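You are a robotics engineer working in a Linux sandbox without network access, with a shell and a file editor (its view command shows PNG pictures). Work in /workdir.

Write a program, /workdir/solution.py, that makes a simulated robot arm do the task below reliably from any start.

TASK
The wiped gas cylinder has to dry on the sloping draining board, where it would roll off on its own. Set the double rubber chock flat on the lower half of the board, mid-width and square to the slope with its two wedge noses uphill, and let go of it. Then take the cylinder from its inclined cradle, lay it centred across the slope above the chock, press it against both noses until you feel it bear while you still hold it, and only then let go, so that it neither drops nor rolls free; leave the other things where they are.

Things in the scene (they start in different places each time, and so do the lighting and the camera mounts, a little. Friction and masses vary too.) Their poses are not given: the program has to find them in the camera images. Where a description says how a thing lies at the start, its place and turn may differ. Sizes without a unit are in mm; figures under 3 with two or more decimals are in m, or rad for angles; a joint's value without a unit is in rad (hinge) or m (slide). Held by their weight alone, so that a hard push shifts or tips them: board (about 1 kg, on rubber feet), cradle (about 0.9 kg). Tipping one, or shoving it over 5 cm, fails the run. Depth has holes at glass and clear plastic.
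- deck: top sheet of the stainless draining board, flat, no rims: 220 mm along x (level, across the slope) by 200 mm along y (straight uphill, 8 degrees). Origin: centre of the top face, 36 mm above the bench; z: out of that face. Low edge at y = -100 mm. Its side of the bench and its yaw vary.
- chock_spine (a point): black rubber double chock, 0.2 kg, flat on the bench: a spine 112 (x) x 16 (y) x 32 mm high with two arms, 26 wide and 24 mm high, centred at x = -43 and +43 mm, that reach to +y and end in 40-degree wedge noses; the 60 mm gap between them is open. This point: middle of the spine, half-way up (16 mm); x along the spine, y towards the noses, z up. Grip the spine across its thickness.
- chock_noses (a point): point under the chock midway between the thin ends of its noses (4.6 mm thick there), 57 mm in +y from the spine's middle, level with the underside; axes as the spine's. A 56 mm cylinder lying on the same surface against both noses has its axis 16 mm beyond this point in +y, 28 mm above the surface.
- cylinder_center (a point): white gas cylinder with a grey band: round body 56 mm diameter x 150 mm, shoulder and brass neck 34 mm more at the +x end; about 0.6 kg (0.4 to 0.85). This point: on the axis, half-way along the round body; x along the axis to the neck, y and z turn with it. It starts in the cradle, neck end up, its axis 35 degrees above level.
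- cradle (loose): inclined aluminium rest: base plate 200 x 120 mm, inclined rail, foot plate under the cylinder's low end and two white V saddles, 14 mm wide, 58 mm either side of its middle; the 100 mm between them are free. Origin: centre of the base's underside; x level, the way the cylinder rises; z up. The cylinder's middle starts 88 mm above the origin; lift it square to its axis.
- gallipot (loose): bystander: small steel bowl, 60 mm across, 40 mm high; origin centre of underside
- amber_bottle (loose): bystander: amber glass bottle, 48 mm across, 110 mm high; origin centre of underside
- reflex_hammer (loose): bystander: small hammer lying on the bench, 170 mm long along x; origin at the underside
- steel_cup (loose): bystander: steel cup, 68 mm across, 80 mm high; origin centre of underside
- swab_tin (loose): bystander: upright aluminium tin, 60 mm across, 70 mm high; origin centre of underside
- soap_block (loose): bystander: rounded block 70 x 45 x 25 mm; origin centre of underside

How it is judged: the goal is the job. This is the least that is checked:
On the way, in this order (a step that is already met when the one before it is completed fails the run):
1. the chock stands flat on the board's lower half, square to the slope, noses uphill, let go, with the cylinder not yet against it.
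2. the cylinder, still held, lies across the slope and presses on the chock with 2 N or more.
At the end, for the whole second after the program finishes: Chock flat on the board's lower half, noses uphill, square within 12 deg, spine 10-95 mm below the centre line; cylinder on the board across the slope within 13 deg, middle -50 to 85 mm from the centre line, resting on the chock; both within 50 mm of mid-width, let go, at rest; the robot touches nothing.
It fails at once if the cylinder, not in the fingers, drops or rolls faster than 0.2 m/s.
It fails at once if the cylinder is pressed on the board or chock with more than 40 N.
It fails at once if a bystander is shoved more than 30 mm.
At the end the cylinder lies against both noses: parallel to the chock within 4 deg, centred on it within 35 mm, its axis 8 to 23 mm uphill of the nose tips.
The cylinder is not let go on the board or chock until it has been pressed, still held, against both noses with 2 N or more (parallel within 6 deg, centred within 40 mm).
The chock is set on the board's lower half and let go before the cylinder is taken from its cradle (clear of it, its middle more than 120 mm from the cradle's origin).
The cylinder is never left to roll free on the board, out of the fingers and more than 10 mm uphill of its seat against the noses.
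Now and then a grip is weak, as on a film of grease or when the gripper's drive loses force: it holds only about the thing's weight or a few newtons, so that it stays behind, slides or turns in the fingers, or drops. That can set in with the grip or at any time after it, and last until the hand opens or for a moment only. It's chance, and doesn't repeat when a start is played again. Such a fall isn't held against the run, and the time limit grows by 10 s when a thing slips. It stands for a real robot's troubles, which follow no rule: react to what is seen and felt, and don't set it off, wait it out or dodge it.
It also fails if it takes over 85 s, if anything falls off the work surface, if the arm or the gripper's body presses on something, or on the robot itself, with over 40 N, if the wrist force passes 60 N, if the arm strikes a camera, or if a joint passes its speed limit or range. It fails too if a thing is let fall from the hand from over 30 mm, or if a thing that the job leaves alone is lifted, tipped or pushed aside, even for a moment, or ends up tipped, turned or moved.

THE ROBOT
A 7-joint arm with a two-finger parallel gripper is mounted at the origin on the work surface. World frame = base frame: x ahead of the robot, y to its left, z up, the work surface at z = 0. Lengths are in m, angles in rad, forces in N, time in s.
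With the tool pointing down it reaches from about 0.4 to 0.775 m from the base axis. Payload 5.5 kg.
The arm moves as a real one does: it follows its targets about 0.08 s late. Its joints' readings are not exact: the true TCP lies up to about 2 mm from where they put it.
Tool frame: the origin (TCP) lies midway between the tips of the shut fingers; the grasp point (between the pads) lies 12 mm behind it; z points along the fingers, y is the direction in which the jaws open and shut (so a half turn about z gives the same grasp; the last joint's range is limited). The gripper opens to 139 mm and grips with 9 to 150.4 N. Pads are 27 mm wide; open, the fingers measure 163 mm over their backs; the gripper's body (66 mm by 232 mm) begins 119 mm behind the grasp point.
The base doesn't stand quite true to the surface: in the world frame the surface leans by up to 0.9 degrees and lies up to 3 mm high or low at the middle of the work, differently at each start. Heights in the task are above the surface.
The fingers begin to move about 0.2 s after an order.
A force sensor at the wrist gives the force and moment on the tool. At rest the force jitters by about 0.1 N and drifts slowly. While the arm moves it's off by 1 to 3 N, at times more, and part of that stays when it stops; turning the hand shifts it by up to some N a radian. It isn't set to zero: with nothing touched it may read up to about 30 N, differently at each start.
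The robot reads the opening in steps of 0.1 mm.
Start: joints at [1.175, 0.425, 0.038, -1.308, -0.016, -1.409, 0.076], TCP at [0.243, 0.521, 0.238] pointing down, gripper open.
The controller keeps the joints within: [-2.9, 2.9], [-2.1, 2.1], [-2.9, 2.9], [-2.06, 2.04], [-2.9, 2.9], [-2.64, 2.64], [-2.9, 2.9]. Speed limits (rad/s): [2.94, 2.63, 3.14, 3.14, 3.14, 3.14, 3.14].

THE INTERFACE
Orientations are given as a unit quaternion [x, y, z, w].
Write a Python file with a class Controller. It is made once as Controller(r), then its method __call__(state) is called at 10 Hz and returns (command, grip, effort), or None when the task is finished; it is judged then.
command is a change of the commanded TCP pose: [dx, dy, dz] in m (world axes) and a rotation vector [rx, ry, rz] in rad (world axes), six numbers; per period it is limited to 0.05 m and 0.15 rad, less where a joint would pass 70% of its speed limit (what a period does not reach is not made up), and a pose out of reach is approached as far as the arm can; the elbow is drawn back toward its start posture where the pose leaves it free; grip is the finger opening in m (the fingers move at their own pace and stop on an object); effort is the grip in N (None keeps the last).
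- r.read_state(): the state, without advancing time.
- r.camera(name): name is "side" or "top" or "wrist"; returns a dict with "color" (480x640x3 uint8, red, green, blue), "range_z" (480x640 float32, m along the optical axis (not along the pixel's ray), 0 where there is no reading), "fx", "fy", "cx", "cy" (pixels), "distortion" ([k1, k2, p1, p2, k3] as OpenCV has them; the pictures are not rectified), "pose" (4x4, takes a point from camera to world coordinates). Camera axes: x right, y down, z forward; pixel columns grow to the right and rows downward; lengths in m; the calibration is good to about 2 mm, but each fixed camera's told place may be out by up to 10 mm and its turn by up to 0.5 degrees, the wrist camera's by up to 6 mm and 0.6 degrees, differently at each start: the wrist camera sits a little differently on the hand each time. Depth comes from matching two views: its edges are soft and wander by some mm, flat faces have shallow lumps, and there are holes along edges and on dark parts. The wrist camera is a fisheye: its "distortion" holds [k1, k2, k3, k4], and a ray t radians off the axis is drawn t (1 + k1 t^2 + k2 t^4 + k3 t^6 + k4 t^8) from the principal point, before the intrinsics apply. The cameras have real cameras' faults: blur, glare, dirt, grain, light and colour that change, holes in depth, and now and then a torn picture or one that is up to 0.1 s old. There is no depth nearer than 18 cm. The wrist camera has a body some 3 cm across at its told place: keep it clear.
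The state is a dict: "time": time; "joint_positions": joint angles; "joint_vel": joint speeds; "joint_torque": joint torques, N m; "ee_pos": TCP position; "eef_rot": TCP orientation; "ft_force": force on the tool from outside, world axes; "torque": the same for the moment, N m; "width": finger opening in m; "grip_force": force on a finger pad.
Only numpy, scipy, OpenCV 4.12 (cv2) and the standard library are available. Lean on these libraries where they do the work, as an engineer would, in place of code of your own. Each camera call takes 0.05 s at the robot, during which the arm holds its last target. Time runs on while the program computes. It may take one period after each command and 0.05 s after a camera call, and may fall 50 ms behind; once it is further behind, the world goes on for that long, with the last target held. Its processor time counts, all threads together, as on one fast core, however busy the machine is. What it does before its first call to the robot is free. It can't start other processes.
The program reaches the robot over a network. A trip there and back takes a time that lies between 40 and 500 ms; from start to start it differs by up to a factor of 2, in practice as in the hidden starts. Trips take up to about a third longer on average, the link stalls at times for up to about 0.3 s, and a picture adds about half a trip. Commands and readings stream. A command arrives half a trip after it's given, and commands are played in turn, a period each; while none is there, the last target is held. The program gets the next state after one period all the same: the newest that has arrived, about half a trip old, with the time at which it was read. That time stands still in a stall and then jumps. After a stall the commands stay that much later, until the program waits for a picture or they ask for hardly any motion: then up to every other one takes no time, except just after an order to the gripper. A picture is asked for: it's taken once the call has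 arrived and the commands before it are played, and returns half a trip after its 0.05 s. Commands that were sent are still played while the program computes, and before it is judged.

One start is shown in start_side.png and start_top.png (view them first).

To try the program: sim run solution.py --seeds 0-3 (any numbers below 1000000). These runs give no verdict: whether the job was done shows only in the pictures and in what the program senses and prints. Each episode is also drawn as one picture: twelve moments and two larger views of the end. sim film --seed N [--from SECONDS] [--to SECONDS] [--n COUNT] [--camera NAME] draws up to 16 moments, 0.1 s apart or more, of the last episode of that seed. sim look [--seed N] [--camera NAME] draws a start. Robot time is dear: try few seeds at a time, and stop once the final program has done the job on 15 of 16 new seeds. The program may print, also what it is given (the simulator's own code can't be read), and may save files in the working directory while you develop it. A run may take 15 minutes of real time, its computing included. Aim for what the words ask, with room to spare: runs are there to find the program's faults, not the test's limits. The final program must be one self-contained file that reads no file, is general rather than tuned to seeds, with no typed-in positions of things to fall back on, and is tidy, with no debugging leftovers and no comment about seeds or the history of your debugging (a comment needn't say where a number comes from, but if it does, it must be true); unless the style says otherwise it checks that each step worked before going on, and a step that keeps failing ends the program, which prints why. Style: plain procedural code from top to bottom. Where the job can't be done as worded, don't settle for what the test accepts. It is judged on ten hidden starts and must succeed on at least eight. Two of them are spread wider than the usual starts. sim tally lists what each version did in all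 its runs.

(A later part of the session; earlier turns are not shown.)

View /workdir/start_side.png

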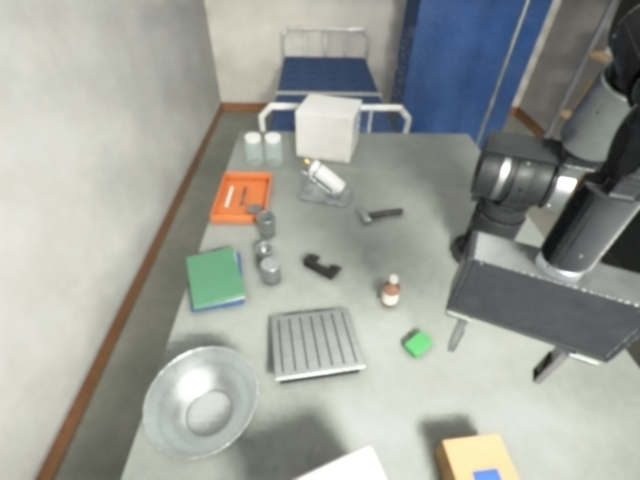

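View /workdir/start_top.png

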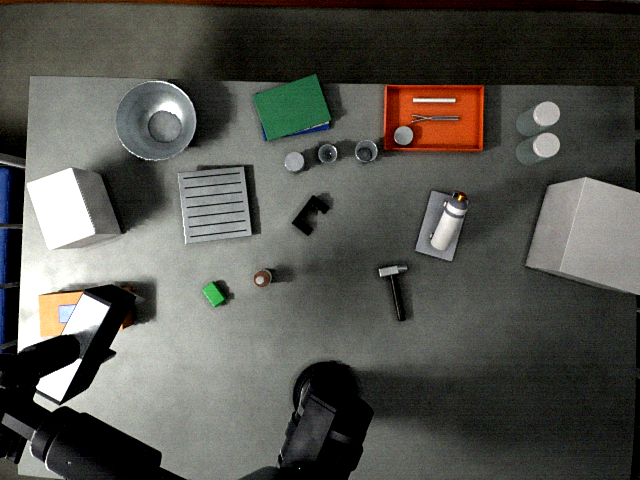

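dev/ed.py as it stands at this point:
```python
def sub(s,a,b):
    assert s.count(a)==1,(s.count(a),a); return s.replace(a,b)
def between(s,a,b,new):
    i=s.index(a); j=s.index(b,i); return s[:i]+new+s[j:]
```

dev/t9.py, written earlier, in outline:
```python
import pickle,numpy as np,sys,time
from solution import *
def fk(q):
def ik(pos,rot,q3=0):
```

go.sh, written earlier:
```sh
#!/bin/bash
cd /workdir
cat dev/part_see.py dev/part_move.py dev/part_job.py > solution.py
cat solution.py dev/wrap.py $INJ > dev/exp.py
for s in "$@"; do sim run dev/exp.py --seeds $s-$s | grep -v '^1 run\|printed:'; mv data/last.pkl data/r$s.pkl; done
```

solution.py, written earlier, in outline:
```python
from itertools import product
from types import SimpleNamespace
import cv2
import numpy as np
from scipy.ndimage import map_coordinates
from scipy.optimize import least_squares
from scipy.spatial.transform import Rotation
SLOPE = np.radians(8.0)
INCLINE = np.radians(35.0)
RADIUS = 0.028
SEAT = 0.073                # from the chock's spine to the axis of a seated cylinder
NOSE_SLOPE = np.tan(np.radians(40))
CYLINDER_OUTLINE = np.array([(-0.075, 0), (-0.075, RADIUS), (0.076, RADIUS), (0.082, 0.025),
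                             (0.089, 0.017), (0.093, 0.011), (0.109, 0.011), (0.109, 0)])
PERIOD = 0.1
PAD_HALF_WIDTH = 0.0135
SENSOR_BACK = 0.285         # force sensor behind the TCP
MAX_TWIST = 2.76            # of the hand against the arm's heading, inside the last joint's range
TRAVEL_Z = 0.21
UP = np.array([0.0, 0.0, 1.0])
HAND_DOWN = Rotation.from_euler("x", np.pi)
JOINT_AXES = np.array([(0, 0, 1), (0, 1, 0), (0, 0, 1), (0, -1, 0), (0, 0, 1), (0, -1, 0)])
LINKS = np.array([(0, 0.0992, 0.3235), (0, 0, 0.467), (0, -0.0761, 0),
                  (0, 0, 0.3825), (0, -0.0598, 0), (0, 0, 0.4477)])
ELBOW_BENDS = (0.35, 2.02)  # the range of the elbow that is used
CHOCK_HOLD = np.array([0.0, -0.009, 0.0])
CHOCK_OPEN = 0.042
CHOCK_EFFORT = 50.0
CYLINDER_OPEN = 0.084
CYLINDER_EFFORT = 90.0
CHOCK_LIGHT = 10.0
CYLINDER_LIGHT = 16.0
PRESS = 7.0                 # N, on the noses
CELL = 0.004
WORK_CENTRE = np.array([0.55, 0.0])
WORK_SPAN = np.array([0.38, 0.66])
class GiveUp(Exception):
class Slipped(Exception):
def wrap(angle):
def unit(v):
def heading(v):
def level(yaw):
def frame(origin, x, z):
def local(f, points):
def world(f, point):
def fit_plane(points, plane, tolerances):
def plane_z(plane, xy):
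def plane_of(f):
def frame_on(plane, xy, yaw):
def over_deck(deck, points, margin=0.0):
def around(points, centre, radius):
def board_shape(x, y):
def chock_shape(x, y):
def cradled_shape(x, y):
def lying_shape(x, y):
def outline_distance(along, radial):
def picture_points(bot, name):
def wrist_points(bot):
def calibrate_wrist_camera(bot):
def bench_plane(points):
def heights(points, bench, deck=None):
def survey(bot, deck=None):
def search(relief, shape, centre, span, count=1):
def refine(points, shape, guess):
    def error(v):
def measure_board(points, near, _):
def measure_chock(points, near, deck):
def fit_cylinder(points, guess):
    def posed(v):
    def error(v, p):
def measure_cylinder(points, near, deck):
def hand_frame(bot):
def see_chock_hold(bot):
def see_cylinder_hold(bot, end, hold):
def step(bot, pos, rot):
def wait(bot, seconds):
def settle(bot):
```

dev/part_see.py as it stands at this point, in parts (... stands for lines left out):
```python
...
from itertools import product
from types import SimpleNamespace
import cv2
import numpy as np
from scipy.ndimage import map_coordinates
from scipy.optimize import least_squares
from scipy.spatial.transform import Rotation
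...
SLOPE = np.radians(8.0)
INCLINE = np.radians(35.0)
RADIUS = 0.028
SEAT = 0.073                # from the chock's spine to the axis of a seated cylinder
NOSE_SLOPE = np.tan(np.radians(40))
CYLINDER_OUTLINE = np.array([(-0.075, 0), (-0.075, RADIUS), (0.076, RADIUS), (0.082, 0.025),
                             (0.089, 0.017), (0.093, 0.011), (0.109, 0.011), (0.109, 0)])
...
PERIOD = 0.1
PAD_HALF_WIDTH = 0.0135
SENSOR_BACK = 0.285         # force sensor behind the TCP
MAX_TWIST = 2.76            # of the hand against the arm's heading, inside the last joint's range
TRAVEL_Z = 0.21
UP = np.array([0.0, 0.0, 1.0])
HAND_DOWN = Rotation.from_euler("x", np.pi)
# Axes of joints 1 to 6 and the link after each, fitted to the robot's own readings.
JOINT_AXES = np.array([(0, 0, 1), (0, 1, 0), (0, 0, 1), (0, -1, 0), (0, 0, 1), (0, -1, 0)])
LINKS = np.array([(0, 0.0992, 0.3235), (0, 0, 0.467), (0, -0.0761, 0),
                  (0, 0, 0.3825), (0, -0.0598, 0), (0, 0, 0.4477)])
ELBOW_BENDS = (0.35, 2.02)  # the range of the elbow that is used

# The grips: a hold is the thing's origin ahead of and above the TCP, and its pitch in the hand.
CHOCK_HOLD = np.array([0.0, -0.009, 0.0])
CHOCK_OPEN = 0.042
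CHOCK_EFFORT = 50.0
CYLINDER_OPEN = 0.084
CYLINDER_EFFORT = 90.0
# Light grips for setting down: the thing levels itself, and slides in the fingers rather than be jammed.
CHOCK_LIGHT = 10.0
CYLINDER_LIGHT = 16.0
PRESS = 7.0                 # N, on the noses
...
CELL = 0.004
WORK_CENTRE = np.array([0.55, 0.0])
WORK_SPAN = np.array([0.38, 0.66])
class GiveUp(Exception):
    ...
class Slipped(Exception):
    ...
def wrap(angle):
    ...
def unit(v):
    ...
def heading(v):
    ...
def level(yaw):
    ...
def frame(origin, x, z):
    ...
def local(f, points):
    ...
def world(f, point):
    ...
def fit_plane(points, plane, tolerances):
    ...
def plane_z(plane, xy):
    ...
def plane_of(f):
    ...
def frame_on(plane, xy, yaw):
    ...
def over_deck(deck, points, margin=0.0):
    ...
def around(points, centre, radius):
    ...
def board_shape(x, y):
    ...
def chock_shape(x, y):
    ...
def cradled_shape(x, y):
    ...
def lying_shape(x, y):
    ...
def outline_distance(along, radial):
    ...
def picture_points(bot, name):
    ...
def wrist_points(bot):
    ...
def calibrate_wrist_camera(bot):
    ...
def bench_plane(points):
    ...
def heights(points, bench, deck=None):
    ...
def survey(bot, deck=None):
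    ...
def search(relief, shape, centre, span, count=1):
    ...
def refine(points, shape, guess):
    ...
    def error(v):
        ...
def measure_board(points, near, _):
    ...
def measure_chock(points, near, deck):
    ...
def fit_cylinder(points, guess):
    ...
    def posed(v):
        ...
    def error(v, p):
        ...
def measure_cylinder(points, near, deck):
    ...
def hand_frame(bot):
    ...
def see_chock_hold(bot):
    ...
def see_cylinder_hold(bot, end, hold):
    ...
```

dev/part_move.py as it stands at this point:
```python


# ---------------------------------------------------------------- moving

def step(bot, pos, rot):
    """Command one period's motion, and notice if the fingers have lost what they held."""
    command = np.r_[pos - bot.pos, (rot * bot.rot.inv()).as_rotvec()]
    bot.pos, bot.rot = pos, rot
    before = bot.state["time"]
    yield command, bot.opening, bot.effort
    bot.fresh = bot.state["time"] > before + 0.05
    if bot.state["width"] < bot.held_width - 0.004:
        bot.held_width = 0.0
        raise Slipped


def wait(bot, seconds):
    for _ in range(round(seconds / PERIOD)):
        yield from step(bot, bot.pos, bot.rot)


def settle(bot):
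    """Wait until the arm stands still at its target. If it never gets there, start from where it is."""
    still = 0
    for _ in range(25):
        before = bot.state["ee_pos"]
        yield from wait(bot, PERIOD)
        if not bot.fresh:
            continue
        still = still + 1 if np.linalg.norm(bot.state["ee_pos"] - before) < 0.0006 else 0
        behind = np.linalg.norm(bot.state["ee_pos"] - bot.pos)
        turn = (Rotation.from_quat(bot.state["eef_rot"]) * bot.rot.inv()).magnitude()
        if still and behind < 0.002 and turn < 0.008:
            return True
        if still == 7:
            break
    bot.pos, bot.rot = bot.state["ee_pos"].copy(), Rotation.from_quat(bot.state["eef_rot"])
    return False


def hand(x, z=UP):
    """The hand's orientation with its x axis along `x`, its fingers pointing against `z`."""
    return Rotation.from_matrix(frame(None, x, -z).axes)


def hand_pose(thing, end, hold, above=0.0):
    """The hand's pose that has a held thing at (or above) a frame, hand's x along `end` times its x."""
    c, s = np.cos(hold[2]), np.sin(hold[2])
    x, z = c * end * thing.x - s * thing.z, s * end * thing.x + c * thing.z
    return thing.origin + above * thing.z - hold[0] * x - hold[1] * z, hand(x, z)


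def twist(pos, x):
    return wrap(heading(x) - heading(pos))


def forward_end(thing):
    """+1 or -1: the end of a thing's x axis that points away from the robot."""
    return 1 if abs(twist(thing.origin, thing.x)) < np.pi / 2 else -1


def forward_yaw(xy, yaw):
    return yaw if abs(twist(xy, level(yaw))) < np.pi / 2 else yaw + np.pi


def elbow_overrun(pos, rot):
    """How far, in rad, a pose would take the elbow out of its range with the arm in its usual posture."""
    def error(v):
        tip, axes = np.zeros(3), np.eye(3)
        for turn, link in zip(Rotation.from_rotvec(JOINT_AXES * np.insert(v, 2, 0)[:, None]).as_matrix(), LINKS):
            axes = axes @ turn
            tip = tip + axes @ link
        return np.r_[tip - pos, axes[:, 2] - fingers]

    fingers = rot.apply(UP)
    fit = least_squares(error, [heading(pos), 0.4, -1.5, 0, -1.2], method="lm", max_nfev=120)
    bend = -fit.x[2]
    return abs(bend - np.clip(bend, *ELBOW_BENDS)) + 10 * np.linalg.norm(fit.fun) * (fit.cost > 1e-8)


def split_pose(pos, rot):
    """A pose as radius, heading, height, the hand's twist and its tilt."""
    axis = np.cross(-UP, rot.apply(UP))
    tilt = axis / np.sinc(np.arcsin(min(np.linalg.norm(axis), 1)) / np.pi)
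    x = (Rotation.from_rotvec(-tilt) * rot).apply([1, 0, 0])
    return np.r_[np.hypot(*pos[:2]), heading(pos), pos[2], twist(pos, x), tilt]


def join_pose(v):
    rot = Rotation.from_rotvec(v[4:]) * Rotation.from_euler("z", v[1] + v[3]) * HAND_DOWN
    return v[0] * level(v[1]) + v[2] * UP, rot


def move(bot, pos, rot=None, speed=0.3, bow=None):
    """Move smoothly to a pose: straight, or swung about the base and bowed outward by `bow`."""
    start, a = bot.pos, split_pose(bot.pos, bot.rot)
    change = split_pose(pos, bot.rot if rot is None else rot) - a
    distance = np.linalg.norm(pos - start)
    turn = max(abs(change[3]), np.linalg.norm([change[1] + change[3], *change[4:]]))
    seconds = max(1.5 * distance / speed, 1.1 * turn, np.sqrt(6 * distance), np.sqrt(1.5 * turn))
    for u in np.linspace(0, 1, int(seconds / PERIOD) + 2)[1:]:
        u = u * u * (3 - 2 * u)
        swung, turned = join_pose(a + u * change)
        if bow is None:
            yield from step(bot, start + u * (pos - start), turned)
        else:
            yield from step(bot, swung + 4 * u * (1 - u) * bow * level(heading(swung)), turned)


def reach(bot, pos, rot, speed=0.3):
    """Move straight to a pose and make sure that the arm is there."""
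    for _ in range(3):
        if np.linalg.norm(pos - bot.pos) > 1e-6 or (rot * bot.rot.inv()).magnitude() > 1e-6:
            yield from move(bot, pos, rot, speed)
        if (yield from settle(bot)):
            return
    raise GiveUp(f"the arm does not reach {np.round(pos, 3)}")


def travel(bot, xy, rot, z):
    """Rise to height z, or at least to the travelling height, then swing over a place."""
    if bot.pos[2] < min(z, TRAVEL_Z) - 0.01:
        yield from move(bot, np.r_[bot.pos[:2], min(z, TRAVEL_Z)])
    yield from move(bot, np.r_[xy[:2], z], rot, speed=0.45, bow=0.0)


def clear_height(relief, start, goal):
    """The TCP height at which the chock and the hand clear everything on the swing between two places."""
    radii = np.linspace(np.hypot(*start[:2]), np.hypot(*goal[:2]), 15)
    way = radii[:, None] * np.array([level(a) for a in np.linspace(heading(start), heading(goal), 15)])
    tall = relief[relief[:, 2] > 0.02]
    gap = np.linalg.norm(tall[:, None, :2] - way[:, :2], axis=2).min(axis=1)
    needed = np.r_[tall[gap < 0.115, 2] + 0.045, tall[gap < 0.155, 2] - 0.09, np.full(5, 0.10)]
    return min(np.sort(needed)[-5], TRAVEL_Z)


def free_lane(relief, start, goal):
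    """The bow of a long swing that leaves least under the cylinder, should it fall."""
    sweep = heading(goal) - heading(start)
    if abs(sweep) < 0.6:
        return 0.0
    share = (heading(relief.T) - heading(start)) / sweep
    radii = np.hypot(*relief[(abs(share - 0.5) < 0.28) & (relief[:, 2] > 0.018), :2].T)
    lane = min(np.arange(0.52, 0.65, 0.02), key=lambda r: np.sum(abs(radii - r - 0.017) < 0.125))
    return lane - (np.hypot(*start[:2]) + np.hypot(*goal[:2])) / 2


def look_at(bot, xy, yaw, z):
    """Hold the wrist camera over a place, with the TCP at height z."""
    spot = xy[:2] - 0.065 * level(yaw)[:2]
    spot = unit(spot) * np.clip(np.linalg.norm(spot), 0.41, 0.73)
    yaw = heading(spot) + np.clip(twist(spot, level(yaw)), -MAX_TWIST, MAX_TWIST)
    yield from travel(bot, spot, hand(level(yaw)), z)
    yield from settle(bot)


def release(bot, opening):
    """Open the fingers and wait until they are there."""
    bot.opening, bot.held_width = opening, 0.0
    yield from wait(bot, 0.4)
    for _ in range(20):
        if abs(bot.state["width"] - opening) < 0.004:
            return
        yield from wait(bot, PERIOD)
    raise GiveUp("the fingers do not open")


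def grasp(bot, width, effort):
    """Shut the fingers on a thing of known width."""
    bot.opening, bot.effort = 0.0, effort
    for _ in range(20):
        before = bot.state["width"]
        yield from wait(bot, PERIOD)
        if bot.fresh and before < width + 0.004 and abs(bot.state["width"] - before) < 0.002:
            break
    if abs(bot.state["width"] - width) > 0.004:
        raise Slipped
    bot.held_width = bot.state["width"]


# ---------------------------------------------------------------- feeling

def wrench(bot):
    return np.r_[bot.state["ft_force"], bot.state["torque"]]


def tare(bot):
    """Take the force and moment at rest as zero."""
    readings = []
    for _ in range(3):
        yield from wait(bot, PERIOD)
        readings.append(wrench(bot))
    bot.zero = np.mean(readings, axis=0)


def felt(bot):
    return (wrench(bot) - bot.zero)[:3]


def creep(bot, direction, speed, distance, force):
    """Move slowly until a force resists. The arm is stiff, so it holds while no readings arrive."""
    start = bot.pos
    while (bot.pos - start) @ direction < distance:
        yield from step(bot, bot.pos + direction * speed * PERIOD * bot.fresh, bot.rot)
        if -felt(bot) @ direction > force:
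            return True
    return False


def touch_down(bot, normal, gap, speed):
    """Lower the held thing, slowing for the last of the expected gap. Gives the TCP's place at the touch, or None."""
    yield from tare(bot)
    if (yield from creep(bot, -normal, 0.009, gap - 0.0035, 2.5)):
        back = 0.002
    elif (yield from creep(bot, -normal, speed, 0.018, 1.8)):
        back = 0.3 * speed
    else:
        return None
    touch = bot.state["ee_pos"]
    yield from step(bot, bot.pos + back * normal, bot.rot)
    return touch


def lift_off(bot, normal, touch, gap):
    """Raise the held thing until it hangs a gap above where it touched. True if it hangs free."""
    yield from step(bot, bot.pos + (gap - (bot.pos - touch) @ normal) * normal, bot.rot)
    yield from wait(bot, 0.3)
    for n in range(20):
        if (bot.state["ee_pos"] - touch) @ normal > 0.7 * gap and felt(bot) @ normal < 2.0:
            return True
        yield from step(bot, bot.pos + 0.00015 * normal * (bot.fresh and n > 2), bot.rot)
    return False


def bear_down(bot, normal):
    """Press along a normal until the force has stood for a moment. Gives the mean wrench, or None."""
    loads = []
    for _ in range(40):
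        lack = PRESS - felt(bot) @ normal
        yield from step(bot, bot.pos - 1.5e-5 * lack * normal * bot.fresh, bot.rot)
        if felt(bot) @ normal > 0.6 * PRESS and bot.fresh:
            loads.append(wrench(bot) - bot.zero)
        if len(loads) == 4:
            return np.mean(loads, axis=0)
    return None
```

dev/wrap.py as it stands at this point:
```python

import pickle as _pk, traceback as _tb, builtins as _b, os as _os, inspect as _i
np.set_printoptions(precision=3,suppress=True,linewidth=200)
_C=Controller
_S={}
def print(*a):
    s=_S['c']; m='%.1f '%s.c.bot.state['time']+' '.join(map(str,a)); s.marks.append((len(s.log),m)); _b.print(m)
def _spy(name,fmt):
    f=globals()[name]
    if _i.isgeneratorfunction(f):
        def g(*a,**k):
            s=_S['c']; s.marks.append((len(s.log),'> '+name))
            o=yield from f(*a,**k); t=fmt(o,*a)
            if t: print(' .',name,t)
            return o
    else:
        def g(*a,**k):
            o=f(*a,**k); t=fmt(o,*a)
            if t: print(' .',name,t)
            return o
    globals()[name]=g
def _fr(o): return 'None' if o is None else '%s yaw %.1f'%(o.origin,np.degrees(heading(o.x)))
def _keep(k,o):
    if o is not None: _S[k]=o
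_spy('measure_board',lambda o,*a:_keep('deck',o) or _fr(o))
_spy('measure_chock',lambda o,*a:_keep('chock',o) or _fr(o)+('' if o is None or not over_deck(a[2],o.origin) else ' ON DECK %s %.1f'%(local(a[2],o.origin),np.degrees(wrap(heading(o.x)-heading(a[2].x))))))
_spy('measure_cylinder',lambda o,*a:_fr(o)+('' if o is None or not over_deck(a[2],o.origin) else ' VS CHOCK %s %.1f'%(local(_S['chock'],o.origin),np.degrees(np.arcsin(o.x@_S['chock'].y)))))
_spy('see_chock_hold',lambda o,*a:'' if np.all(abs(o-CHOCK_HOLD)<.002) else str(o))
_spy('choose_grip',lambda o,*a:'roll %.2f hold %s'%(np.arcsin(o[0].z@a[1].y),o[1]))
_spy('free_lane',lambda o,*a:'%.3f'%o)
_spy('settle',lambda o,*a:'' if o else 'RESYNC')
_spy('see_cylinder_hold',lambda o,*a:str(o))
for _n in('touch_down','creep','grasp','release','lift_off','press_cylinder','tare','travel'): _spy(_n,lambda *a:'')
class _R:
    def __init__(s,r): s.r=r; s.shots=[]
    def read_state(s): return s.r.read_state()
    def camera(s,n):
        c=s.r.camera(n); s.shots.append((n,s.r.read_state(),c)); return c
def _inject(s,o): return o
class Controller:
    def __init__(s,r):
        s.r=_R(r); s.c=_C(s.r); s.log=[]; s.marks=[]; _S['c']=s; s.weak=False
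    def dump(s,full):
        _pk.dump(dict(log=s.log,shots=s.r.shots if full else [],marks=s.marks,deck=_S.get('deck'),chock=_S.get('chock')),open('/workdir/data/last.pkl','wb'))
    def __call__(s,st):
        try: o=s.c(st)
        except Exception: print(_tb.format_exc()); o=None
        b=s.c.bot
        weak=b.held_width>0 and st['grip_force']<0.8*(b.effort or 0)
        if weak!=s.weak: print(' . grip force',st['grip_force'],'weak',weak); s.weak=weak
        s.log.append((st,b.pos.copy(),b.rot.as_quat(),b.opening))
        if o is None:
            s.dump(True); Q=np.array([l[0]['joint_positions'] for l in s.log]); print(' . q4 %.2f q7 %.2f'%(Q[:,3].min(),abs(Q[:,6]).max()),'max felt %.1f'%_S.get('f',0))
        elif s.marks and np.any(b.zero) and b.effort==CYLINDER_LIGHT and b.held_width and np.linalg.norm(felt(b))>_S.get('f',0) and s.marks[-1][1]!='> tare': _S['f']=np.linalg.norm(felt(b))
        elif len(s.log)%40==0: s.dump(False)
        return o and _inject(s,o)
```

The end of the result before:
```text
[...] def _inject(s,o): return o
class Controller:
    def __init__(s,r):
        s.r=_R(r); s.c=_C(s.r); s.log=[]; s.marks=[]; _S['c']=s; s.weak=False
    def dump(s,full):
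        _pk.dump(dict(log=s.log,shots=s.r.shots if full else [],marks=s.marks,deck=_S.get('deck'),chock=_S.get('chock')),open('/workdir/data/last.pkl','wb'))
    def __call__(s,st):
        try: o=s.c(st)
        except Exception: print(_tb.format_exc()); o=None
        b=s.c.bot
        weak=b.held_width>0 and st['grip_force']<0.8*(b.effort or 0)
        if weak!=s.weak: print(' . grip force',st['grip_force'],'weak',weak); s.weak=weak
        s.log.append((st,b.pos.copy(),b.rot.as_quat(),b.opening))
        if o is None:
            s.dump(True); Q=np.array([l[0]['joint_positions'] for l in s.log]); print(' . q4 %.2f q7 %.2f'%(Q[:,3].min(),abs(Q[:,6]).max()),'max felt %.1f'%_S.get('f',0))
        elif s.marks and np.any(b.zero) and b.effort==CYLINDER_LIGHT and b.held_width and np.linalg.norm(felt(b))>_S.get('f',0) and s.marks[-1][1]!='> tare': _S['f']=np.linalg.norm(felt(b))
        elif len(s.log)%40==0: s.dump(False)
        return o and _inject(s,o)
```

```bash
cd /workdir && cat > dev/t20.py <<'E'
import pickle,sys,numpy as np
sys.path.insert(0,'.')
from solution import *
np.set_printoptions(precision=2,suppress=True,linewidth=200)
d=pickle.load(open(f'data/r{sys.argv[1]}.pkl','rb'))
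for i,(st,p,q,op) in enumerate(d['log']):
    if float(sys.argv[2])<st['time']<float(sys.argv[3]):
        for j,m in d['marks']:
            if j==i: print('##',m)
        print('%.1f'%st['time'],p,st['ee_pos'],st['joint_positions'],'ov %.2f'%elbow_overrun(p,Rotation.from_quat(q)),split_pose(p,Rotation.from_quat(q))[3:])
E
ls data | tr '\n' ' '; ls data/r109.pkl; sim tally | tail -30
```

```text
l11.pkl l2.pkl l8.pkl l9.pkl r0.pkl r1.pkl r10.pkl r11.pkl r12.pkl r2.pkl r3.pkl r4.pkl r5.pkl r6.pkl r7.pkl r8.pkl r9.pkl s0.pkl s1.pkl s10.pkl s11.pkl s2.pkl s3.pkl s4.pkl s5.pkl s6.pkl s7.pkl s8.pkl s9.pkl versions 1-1: 1 runs
version 2, dev/dump.py: 11 runs, on seeds 1-11; peak wrist force 0 N, highest fall 0 mm, largest shift of a thing to be left alone 0 mm
version 3, dev/look.py: 4 runs, on seeds 2,8-9,11; peak wrist force 3 N, highest fall 0 mm, largest shift of a thing to be left alone 0 mm
version 4, dev/exp.py: 2 runs, on seeds 0-1; peak wrist force 39 N, highest fall 0 mm, largest shift of a thing to be left alone 0 mm
version 5, dev/exp.py: 2 runs, on seeds 0-1; peak wrist force 10 N, highest fall 0 mm, largest shift of a thing to be left alone 3 mm
version 6, dev/exp.py: 5 runs, on seeds 2-3,6,8-9; peak wrist force 24 N, highest fall 0 mm, largest shift of a thing to be left alone 5 mm
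version 7, dev/exp.py: 4 runs, on seeds 6-7,9,11; peak wrist force 12 N, highest fall 0 mm, largest shift of a thing to be left alone 3 mm
version 8, dev/exp.py: 6 runs, on seeds 4-6,10-12; peak wrist force 14 N, highest fall 0 mm, largest shift of a thing to be left alone 8 mm
version 9, dev/exp.py: 2 runs, on seeds 0,10; peak wrist force 51 N, highest fall 141 mm, largest shift of a thing to be left alone 178 mm
version 10, dev/exp.py: 1 runs, on seeds 2; peak wrist force 10 N, highest fall 34 mm, largest shift of a thing to be left alone 2 mm
version 11, dev/exp.py: 1 runs, on seeds 3; peak wrist force 22 N, highest fall 0 mm, largest shift of a thing to be left alone 2 mm
version 12, dev/exp.py: 3 runs, on seeds 0,5,10; peak wrist force 9 N, highest fall 146 mm, largest shift of a thing to be left alone 68 mm
version 13, solution.py as it stands: 16 runs, on seeds 100-115; peak wrist force 43 N, highest fall 0 mm, largest shift of a thing to be left alone 3 mm
ls: cannot access 'data/r109.pkl': No such file or directory
```

```bash
cd /workdir && python3 - <<'E'
import sys; sys.path.insert(0,'dev')
from ed import *
s=open('dev/part_see.py').read()
s=sub(s,'''ELBOW_BENDS = (0.35, 2.02)  # the range of the elbow that is used
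''','''ELBOW_BENDS = (0.35, 2.02)  # the range of the elbow that is used
MAX_STRETCH = 0.838         # from the shoulder to the wrist
''')
open('dev/part_see.py','w').write(s)
s=open('dev/part_move.py').read()
s=sub(s,'''def split_pose(pos, rot):''','''def drawn_in(pos, rot):
    """A place drawn toward the base as far as keeps the elbow bent: a straight elbow can flip over."""
    wrist = pos - LINKS[-1, 2] * rot.apply(UP) - LINKS[0, 2] * UP
    excess = np.hypot(*wrist[:2]) - np.sqrt(MAX_STRETCH**2 - wrist[2]**2)
    return pos - max(excess, 0) * level(heading(wrist))


def split_pose(pos, rot):''')
s=sub(s,'''        if bow is None:
            yield from step(bot, start + u * (pos - start), turned)
        else:
            yield from step(bot, swung + 4 * u * (1 - u) * bow * level(heading(swung)), turned)
''','''        if bow is None:
            place = start + u * (pos - start)
        else:
            place = swung + 4 * u * (1 - u) * bow * level(heading(swung))
        yield from step(bot, drawn_in(place, turned), turned)
''')
s=sub(s,'''        if (yield from settle(bot)):
            return
    raise''','''        if (yield from settle(bot)) and np.linalg.norm(pos - bot.pos) < 0.001:
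            return
    raise''')
open('dev/part_move.py','w').write(s)
E
dev/go.sh
python3 - <<'E'
import pickle,glob,numpy as np,sys
sys.path.insert(0,'.')
from solution import *
for k in range(13):
    d=pickle.load(open(f'data/r{k}.pkl','rb')); dk=d['deck']
    cy=[m for j,m in d['marks'] if 'measure_cylinder' in m][:1]
    print(k,np.round(dk.origin[:2],3),'r %.3f yaw %.0f'%(np.hypot(*dk.origin[:2]),np.degrees(heading(dk.x))),cy)
E
sed -i 's/q4 %.2f q7 %.2f.%(Q\[:,3\].min(),/q4 %.2f..%.2f q7 %.2f'"'"'%(Q[:,3].min(),Q[:,3].max(),/' dev/wrap.py; grep -n "q4" dev/wrap.py; dev/go.sh 109
```

```text
0 [0.51  0.299] r 0.591 yaw -13 ['22.0  . measure_cylinder [ 0.546 -0.281  0.092] yaw 21.8']
53:            s.dump(True); Q=np.array([l[0]['joint_positions'] for l in s.log]); print(' . q4 %.2f..%.2f q7 %.2f'%(Q[:,3].min(),Q[:,3].max(),abs(Q[:,6]).max()),'max felt %.1f'%_S.get('f',0))
seed 109: ran (53.51 s, 2.27 s of it while the program computed)
  peaks (forces smoothed over 0.04 s; joint_speed as a share of its limit): {'wrist_N': 13.8, 'joint_speed': 0.47}
    4.7  . measure_board [ 0.598 -0.334  0.046] yaw -4.8
    8.3  . measure_chock [ 0.528 -0.045  0.004] yaw -87.8
    22.8  . measure_chock [ 0.595 -0.391  0.039] yaw -4.9 ON DECK [ 0.002 -0.058 -0.   ] -0.1
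    25.8  . measure_cylinder [0.482 0.247 0.088] yaw 12.3
    26.0  . choose_grip roll 0.26 hold [0.    0.016 0.3  ]
    30.9  . see_cylinder_hold [-0.001  0.015  0.294]
    32.1  . free_lane -0.043
    35.9  . see_cylinder_hold [-0.001  0.015  0.293]
    37.3  . see_cylinder_hold [-0.001  0.015  0.295]
    44.0 the noses bear 7.3 N, -4 mm off the chock's middle
    51.5  . measure_cylinder [ 0.6   -0.324  0.075] yaw -4.8 VS CHOCK [0.    0.071 0.028] 0.1
    52.1 done: the cylinder rests against the chock
    52.1  . q4 -1.97..-0.42 q7 1.59 max felt 19.6
seed 109 drawn, picture: /workdir/pics/film_59_109.png
Traceback (most recent call last):
  File "<stdin>", line 7, in <module>
AttributeError: 'NoneType' object has no attribute 'origin'
```

View /workdir/pics/film_59_109.png

```bash
cd /workdir && python3 dev/t20.py 109 46 52 | cut -c1-170
python3 - <<'E'
import pickle,glob,numpy as np,sys
sys.path.insert(0,'.')
from solution import *
for k in range(13):
    d=pickle.load(open(f'data/r{k}.pkl','rb')); dk=d['deck']
    cy=[m for j,m in d['marks'] if 'measure_cylinder' in m or 'measure_board' in m][:2]
    print(k,cy)
E
```

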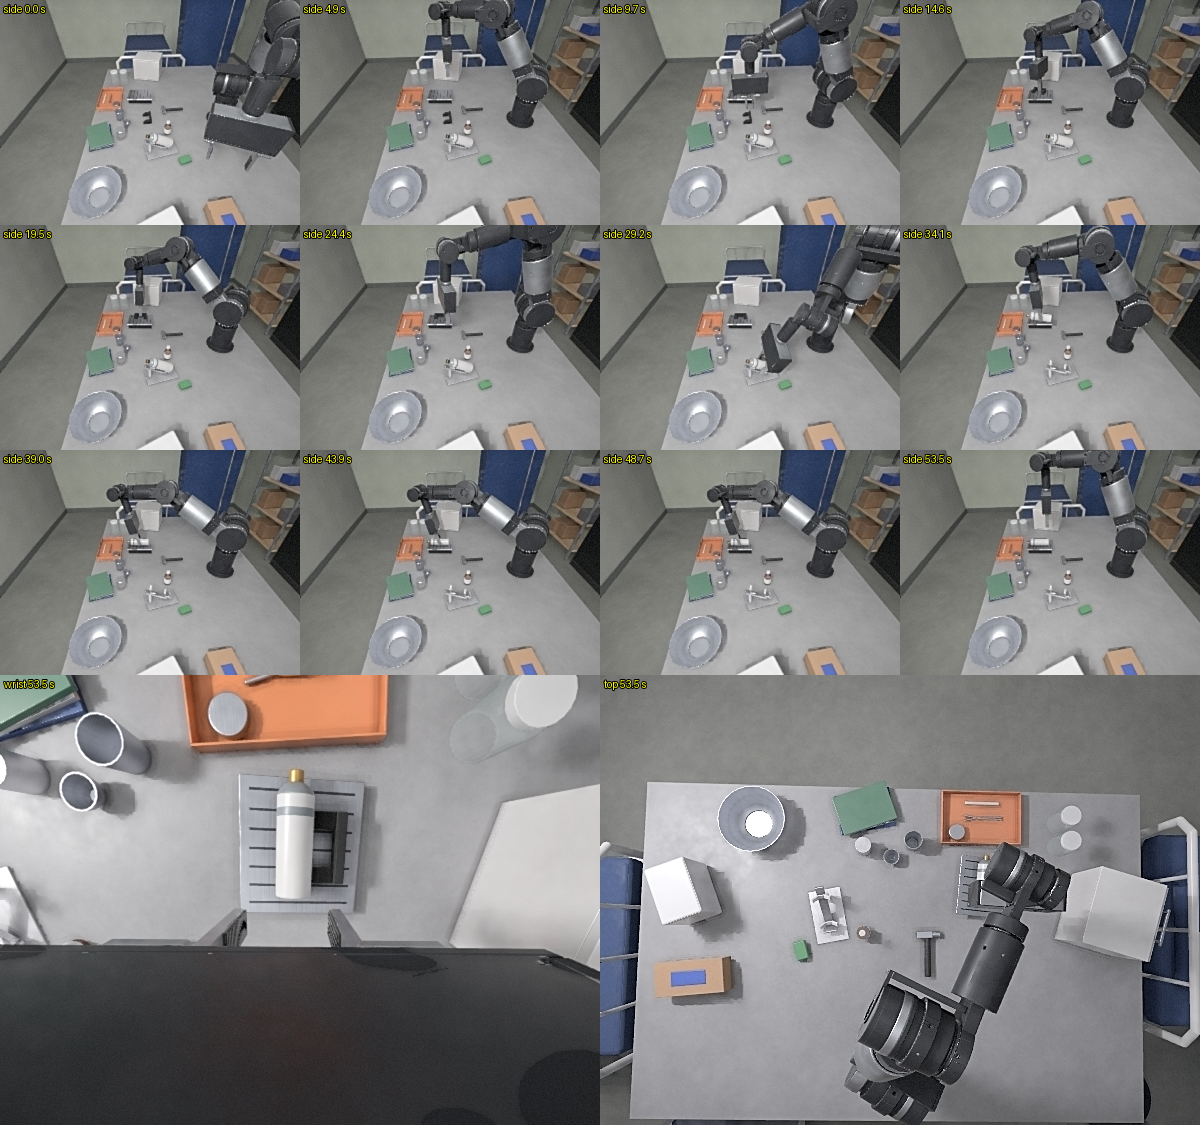

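```text
46.1 [ 0.6  -0.32  0.06] [ 0.6  -0.32  0.06] [-0.53  1.09  0.31 -0.58 -0.24 -1.8  -0.29] ov 0.00 [ 0.43  0.14  0.27 -0.  ]
46.2 [ 0.6  -0.32  0.06] [ 0.6  -0.32  0.06] [-0.53  1.09  0.31 -0.58 -0.24 -1.8  -0.29] ov 0.00 [ 0.43  0.14  0.27 -0.  ]
46.3 [ 0.6  -0.32  0.06] [ 0.6  -0.32  0.06] [-0.53  1.09  0.31 -0.58 -0.24 -1.8  -0.29] ov 0.00 [ 0.43  0.14  0.27 -0.  ]
46.4 [ 0.6  -0.32  0.06] [ 0.6  -0.32  0.06] [-0.53  1.09  0.31 -0.58 -0.24 -1.8  -0.29] ov 0.00 [ 0.43  0.14  0.27 -0.  ]
46.5 [ 0.6  -0.32  0.06] [ 0.6  -0.32  0.06] [-0.53  1.09  0.31 -0.58 -0.24 -1.8  -0.29] ov 0.00 [ 0.43  0.14  0.27 -0.  ]
46.6 [ 0.6  -0.32  0.06] [ 0.6  -0.32  0.06] [-0.53  1.09  0.31 -0.58 -0.24 -1.8  -0.29] ov 0.00 [ 0.43  0.14  0.27 -0.  ]
46.7 [ 0.6  -0.32  0.06] [ 0.6  -0.32  0.06] [-0.53  1.09  0.31 -0.58 -0.24 -1.8  -0.29] ov 0.00 [ 0.43  0.14  0.27 -0.  ]
46.8 [ 0.6  -0.32  0.06] [ 0.6  -0.32  0.06] [-0.53  1.09  0.31 -0.58 -0.24 -1.8  -0.29] ov 0.00 [ 0.43  0.14  0.27 -0.  ]
46.9 [ 0.6  -0.32  0.06] [ 0.6  -0.32  0.06] [-0.53  1.09  0.31 -0.58 -0.24 -1.8  -0.29] ov 0.00 [ 0.43  0.14  0.27 -0.  ]
47.0 [ 0.6  -0.32  0.06] [ 0.6  -0.32  0.06] [-0.53  1.09  0.31 -0.58 -0.24 -1.8  -0.29] ov 0.00 [ 0.43  0.14  0.27 -0.  ]
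47.1 [ 0.6  -0.32  0.06] [ 0.6  -0.32  0.06] [-0.53  1.09  0.31 -0.58 -0.24 -1.8  -0.29] ov 0.00 [ 0.43  0.14  0.27 -0.  ]
47.2 [ 0.6  -0.32  0.06] [ 0.6  -0.32  0.06] [-0.53  1.09  0.31 -0.58 -0.24 -1.8  -0.29] ov 0.00 [ 0.43  0.14  0.27 -0.  ]
47.3 [ 0.6  -0.32  0.06] [ 0.6  -0.32  0.06] [-0.53  1.09  0.31 -0.58 -0.24 -1.8  -0.29] ov 0.00 [ 0.43  0.14  0.27 -0.  ]
47.4 [ 0.6  -0.32  0.06] [ 0.6  -0.32  0.06] [-0.53  1.09  0.31 -0.58 -0.24 -1.8  -0.29] ov 0.00 [ 0.43  0.14  0.27 -0.  ]
47.5 [ 0.6  -0.32  0.06] [ 0.6  -0.32  0.06] [-0.53  1.09  0.31 -0.58 -0.24 -1.8  -0.29] ov 0.00 [ 0.43  0.14  0.27 -0.  ]
47.6 [ 0.6  -0.32  0.06] [ 0.6  -0.32  0.06] [-0.53  1.09  0.31 -0.58 -0.24 -1.8  -0.29] ov 0.00 [ 0.43  0.14  0.27 -0.  ]
47.7 [ 0.6  -0.32  0.06] [ 0.6  -0.32  0.06] [-0.53  1.09  0.31 -0.58 -0.24 -1.8  -0.29] ov 0.00 [ 0.43  0.14  0.27 -0.  ]
47.8 [ 0.6  -0.32  0.06] [ 0.6  -0.32  0.06] [-0.53  1.09  0.31 -0.58 -0.24 -1.8  -0.29] ov 0.00 [ 0.43  0.14  0.27 -0.  ]
47.9 [ 0.6  -0.32  0.06] [ 0.6  -0.32  0.06] [-0.53  1.09  0.31 -0.58 -0.24 -1.8  -0.29] ov 0.00 [ 0.43  0.14  0.27 -0.  ]
48.0 [ 0.6  -0.32  0.06] [ 0.6  -0.32  0.06] [-0.53  1.09  0.31 -0.58 -0.24 -1.8  -0.29] ov 0.00 [ 0.43  0.14  0.27 -0.  ]
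48.1 [ 0.6  -0.32  0.06] [ 0.6  -0.32  0.06] [-0.53  1.09  0.31 -0.58 -0.24 -1.8  -0.29] ov 0.00 [ 0.43  0.14  0.27 -0.  ]
48.2 [ 0.6  -0.32  0.06] [ 0.6  -0.32  0.06] [-0.53  1.09  0.31 -0.58 -0.24 -1.8  -0.29] ov 0.00 [ 0.43  0.14  0.27 -0.  ]
48.3 [ 0.6  -0.32  0.06] [ 0.6  -0.32  0.06] [-0.53  1.09  0.31 -0.58 -0.24 -1.8  -0.29] ov 0.00 [ 0.43  0.14  0.27 -0.  ]
## > release
48.4 [ 0.6  -0.32  0.06] [ 0.6  -0.32  0.06] [-0.53  1.09  0.31 -0.58 -0.24 -1.8  -0.29] ov 0.00 [ 0.43  0.14  0.27 -0.  ]
48.5 [ 0.6  -0.32  0.06] [ 0.6  -0.32  0.06] [-0.53  1.09  0.31 -0.58 -0.24 -1.8  -0.29] ov 0.00 [ 0.43  0.14  0.27 -0.  ]
48.6 [ 0.6  -0.32  0.06] [ 0.6  -0.32  0.06] [-0.53  1.09  0.31 -0.58 -0.24 -1.8  -0.29] ov 0.00 [ 0.43  0.14  0.27 -0.  ]
48.7 [ 0.6  -0.32  0.06] [ 0.6  -0.32  0.06] [-0.53  1.09  0.31 -0.58 -0.24 -1.8  -0.29] ov 0.00 [ 0.43  0.14  0.27 -0.  ]
## > travel
48.8 [ 0.6  -0.32  0.06] [ 0.6  -0.32  0.06] [-0.53  1.09  0.31 -0.58 -0.24 -1.8  -0.29] ov 0.00 [ 0.43  0.14  0.27 -0.  ]
48.9 [ 0.6  -0.32  0.08] [ 0.6  -0.32  0.06] [-0.53  1.09  0.31 -0.58 -0.24 -1.8  -0.29] ov 0.00 [ 0.43  0.14  0.27 -0.  ]
49.0 [ 0.6  -0.32  0.09] [ 0.6  -0.32  0.06] [-0.53  1.09  0.31 -0.58 -0.24 -1.8  -0.29] ov 0.00 [ 0.43  0.14  0.27 -0.  ]
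49.1 [ 0.59 -0.32  0.11] [ 0.6  -0.32  0.07] [-0.53  1.09  0.32 -0.56 -0.24 -1.82 -0.29] ov 0.01 [ 0.43  0.14  0.27 -0.  ]
49.2 [ 0.59 -0.32  0.13] [ 0.6  -0.32  0.08] [-0.53  1.08  0.33 -0.53 -0.25 -1.85 -0.29] ov 0.01 [ 0.43  0.14  0.27 -0.  ]
49.3 [ 0.58 -0.32  0.16] [ 0.6  -0.32  0.1 ] [-0.53  1.07  0.34 -0.5  -0.26 -1.89 -0.29] ov 0.01 [ 0.43  0.14  0.27 -0.  ]
49.4 [ 0.58 -0.31  0.18] [ 0.59 -0.32  0.12] [-0.53  1.05  0.34 -0.49 -0.26 -1.93 -0.3 ] ov 0.01 [ 0.43  0.14  0.27 -0.  ]
49.5 [ 0.57 -0.31  0.19] [ 0.59 -0.32  0.15] [-0.53  1.02  0.34 -0.49 -0.25 -1.96 -0.29] ov 0.01 [ 0.43  0.14  0.27 -0.  ]
49.6 [ 0.57 -0.31  0.21] [ 0.58 -0.31  0.17] [-0.53  0.99  0.34 -0.49 -0.25 -1.98 -0.29] ov 0.01 [ 0.43  0.14  0.27 -0.  ]
49.7 [ 0.57 -0.31  0.21] [ 0.57 -0.31  0.19] [-0.53  0.97  0.34 -0.49 -0.25 -2.01 -0.29] ov 0.01 [ 0.43  0.14  0.27 -0.  ]
49.8 [ 0.56 -0.31  0.21] [ 0.57 -0.31  0.2 ] [-0.53  0.95  0.34 -0.49 -0.24 -2.02 -0.29] ov 0.00 [ 0.43  0.13  0.25 -0.  ]
49.9 [ 0.56 -0.31  0.22] [ 0.57 -0.3   0.21] [-0.53  0.94  0.34 -0.49 -0.24 -2.03 -0.29] ov 0.00 [ 0.44  0.11  0.22 -0.  ]
50.0 [ 0.55 -0.31  0.22] [ 0.57 -0.3   0.21] [-0.53  0.93  0.34 -0.52 -0.23 -2.01 -0.29] ov 0.00 [ 0.45  0.09  0.16 -0.  ]
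50.1 [ 0.55 -0.31  0.23] [ 0.56 -0.3   0.2 ] [-0.54  0.88  0.3  -0.62 -0.19 -1.93 -0.3 ] ov 0.00 [ 0.47  0.06  0.11 -0.  ]
50.2 [ 0.54 -0.32  0.23] [ 0.56 -0.31  0.21] [-0.55  0.79  0.25 -0.76 -0.15 -1.82 -0.31] ov 0.00 [ 0.48  0.03  0.05 -0.  ]
50.3 [ 0.53 -0.32  0.24] [ 0.55 -0.31  0.22] [-0.55  0.69  0.21 -0.9  -0.12 -1.71 -0.33] ov 0.00 [ 0.49  0.01  0.01 -0.  ]
50.4 [ 0.53 -0.32  0.24] [ 0.54 -0.31  0.23] [-0.55  0.61  0.17 -1.02 -0.09 -1.6  -0.35] ov 0.00 [ 0.49 -0.    0.    0.  ]
## > settle
50.5 [ 0.53 -0.32  0.24] [ 0.53 -0.32  0.24] [-0.55  0.54  0.14 -1.11 -0.07 -1.52 -0.37] ov 0.00 [ 0.49 -0.    0.    0.  ]
50.6 [ 0.53 -0.32  0.24] [ 0.53 -0.32  0.25] [-0.55  0.5   0.13 -1.16 -0.06 -1.48 -0.38] ov 0.00 [ 0.49 -0.    0.    0.  ]
50.7 [ 0.53 -0.32  0.24] [ 0.53 -0.32  0.24] [-0.55  0.5   0.12 -1.17 -0.06 -1.47 -0.39] ov 0.00 [ 0.49 -0.    0.    0.  ]
50.8 [ 0.53 -0.32  0.24] [ 0.53 -0.32  0.24] [-0.55  0.51  0.12 -1.17 -0.06 -1.47 -0.39] ov 0.00 [ 0.49 -0.    0.    0.  ]
50.9 [ 0.53 -0.32  0.24] [ 0.53 -0.32  0.24] [-0.55  0.51  0.12 -1.17 -0.06 -1.47 -0.39] ov 0.00 [ 0.49 -0.    0.    0.  ]
51.0 [ 0.53 -0.32  0.24] [ 0.53 -0.32  0.24] [-0.55  0.51  0.12 -1.17 -0.06 -1.47 -0.39] ov 0.00 [ 0.49 -0.    0.    0.  ]
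51.1 [ 0.53 -0.32  0.24] [ 0.53 -0.32  0.24] [-0.55  0.51  0.12 -1.17 -0.06 -1.47 -0.39] ov 0.00 [ 0.49 -0.    0.    0.  ]
51.2 [ 0.53 -0.32  0.24] [ 0.53 -0.32  0.24] [-0.55  0.51  0.12 -1.17 -0.06 -1.47 -0.39] ov 0.00 [ 0.49 -0.    0.    0.  ]
51.3 [ 0.53 -0.32  0.24] [ 0.53 -0.32  0.24] [-0.54  0.51  0.11 -1.17 -0.06 -1.47 -0.39] ov 0.00 [ 0.49 -0.    0.    0.  ]
## 51.5  . measure_cylinder [ 0.6   -0.324  0.075] yaw -4.8 VS CHOCK [0.    0.071 0.028] 0.1
## 52.1 done: the cylinder rests against the chock
51.4 [ 0.53 -0.32  0.24] [ 0.53 -0.32  0.24] [-0.54  0.51  0.11 -1.17 -0.06 -1.47 -0.39] ov 0.00 [ 0.49 -0.    0.    0.  ]
0 ['3.0  . measure_board [0.51  0.299 0.046] yaw -13.4', '22.0  . measure_cylinder [ 0.546 -0.281  0.092] yaw 21.8']
1 []
2 ['3.2  . measure_board [0.481 0.172 0.036] yaw -11.4', '17.4  . measure_cylinder [ 0.62  -0.278  0.084] yaw 3.5']
3 ['4.4  . measure_board [ 0.613 -0.298  0.038] yaw 2.4', '24.3  . measure_cylinder [0.509 0.26  0.089] yaw -27.7']
4 ['3.3  . measure_board [0.529 0.394 0.036] yaw -11.4', '22.9  . measure_cylinder [ 0.564 -0.32   0.088] yaw -28.5']
5 ['5.2  . measure_board [ 0.535 -0.349  0.031] yaw -6.0', '27.8  . measure_cylinder [0.543 0.368 0.091] yaw -8.7']
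6 ['2.9  . measure_board [0.507 0.355 0.045] yaw -3.2', '25.2  . measure_cylinder [ 0.546 -0.283  0.095] yaw -12.7']
7 ['5.9  . measure_board [ 0.527 -0.353  0.036] yaw -7.2', '26.9  . measure_cylinder [0.488 0.288 0.094] yaw 1.8']
8 ['3.3  . measure_board [0.454 0.336 0.039] yaw 8.7', '46.0  . measure_cylinder [ 0.56  -0.287  0.09 ] yaw 6.0']
9 ['3.9  . measure_board [ 0.503 -0.19   0.042] yaw 8.1', '25.1  . measure_cylinder [0.49  0.149 0.09 ] yaw -7.0']
10 ['3.2  . measure_board [0.616 0.235 0.036] yaw -9.6', '22.1  . measure_cylinder [ 0.474 -0.365  0.086] yaw 14.8']
11 ['3.4  . measure_board [0.586 0.241 0.031] yaw -13.4', '27.2  . measure_cylinder [ 0.495 -0.353  0.085] yaw -38.0']
12 ['4.3  . measure_board [ 0.606 -0.285  0.047] yaw -9.3', '31.4  . measure_cylinder [0.645 0.256 0.094] yaw -33.6']
```

```bash
cd /workdir && cat > dev/t21.py <<'E'
import sys,numpy as np,time
sys.path.insert(0,'.'); sys.path.insert(0,'dev')
from solution import *
from t9 import ik
rng=np.random.default_rng(0)
for name,w in (('usual',0),('wider',1)):
  bad=0;n=150;ov=0;T=[]
  for k in range(n):
    s=rng.choice([-1,1])
    cx,cy,cyaw=rng.uniform(.47-.03*w,.65+.03*w),-s*rng.uniform(.15-.03*w,.37+.03*w),np.radians(rng.uniform(-40-10*w,40+10*w))
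    bx,by,byaw=rng.uniform(.45-.03*w,.62+.03*w),s*rng.uniform(.17-.03*w,.40+.03*w),np.radians(rng.uniform(-15-5*w,15+5*w))
    cyl=frame(np.array([cx,cy,.088]),level(cyaw)+np.tan(INCLINE)*UP,UP); cyl.others=np.zeros((1,3))
    deck=frame(np.array([bx,by,.036]),level(byaw),UP-np.tan(SLOPE)*level(byaw+np.pi/2))
    chock=frame(world(deck,[0,-.058,0]),deck.x,deck.z)
    bot=SimpleNamespace(relief=np.zeros((1,3)))
    t=time.process_time(); rolled,hold=choose_grip(bot,cyl,chock,deck); T.append(time.process_time()-t)
    p,r=hand_pose(rolled,1,hold); b=ik(p,r)[3]
    p2,r2=bed_pose(chock,deck,hold,.016); short=np.linalg.norm(drawn_in(p2,r2)-p2)
    o=elbow_overrun(p,r)+elbow_overrun(*bed_pose(chock,deck,hold,.06)); ov+=o>0
    if short>.001 or not b>-2.06:
        bad+=1; print(name,'cradle %.2f %.2f %.0f board %.2f %.2f %.0f'%(cx,cy,np.degrees(cyaw),bx,by,np.degrees(byaw)),'hold',hold,'bend %.2f short %.3f'%(b,short))
  print(name,'bad',bad,'overrun',ov,'of',n,'max t',max(T))
E
python3 dev/t21.py
```

```text
usual bad 0 overrun 1 of 150 max t 0.1617857869999999
wider cradle 0.45 0.15 -2 board 0.59 -0.41 14 hold [0.   0.02 0.15] bend -2.22 short 0.000
wider cradle 0.49 0.35 24 board 0.64 -0.36 -15 hold [0.   0.02 0.  ] bend -2.10 short 0.000
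wider bad 2 overrun 3 of 150 max t 0.15902363900000083
```

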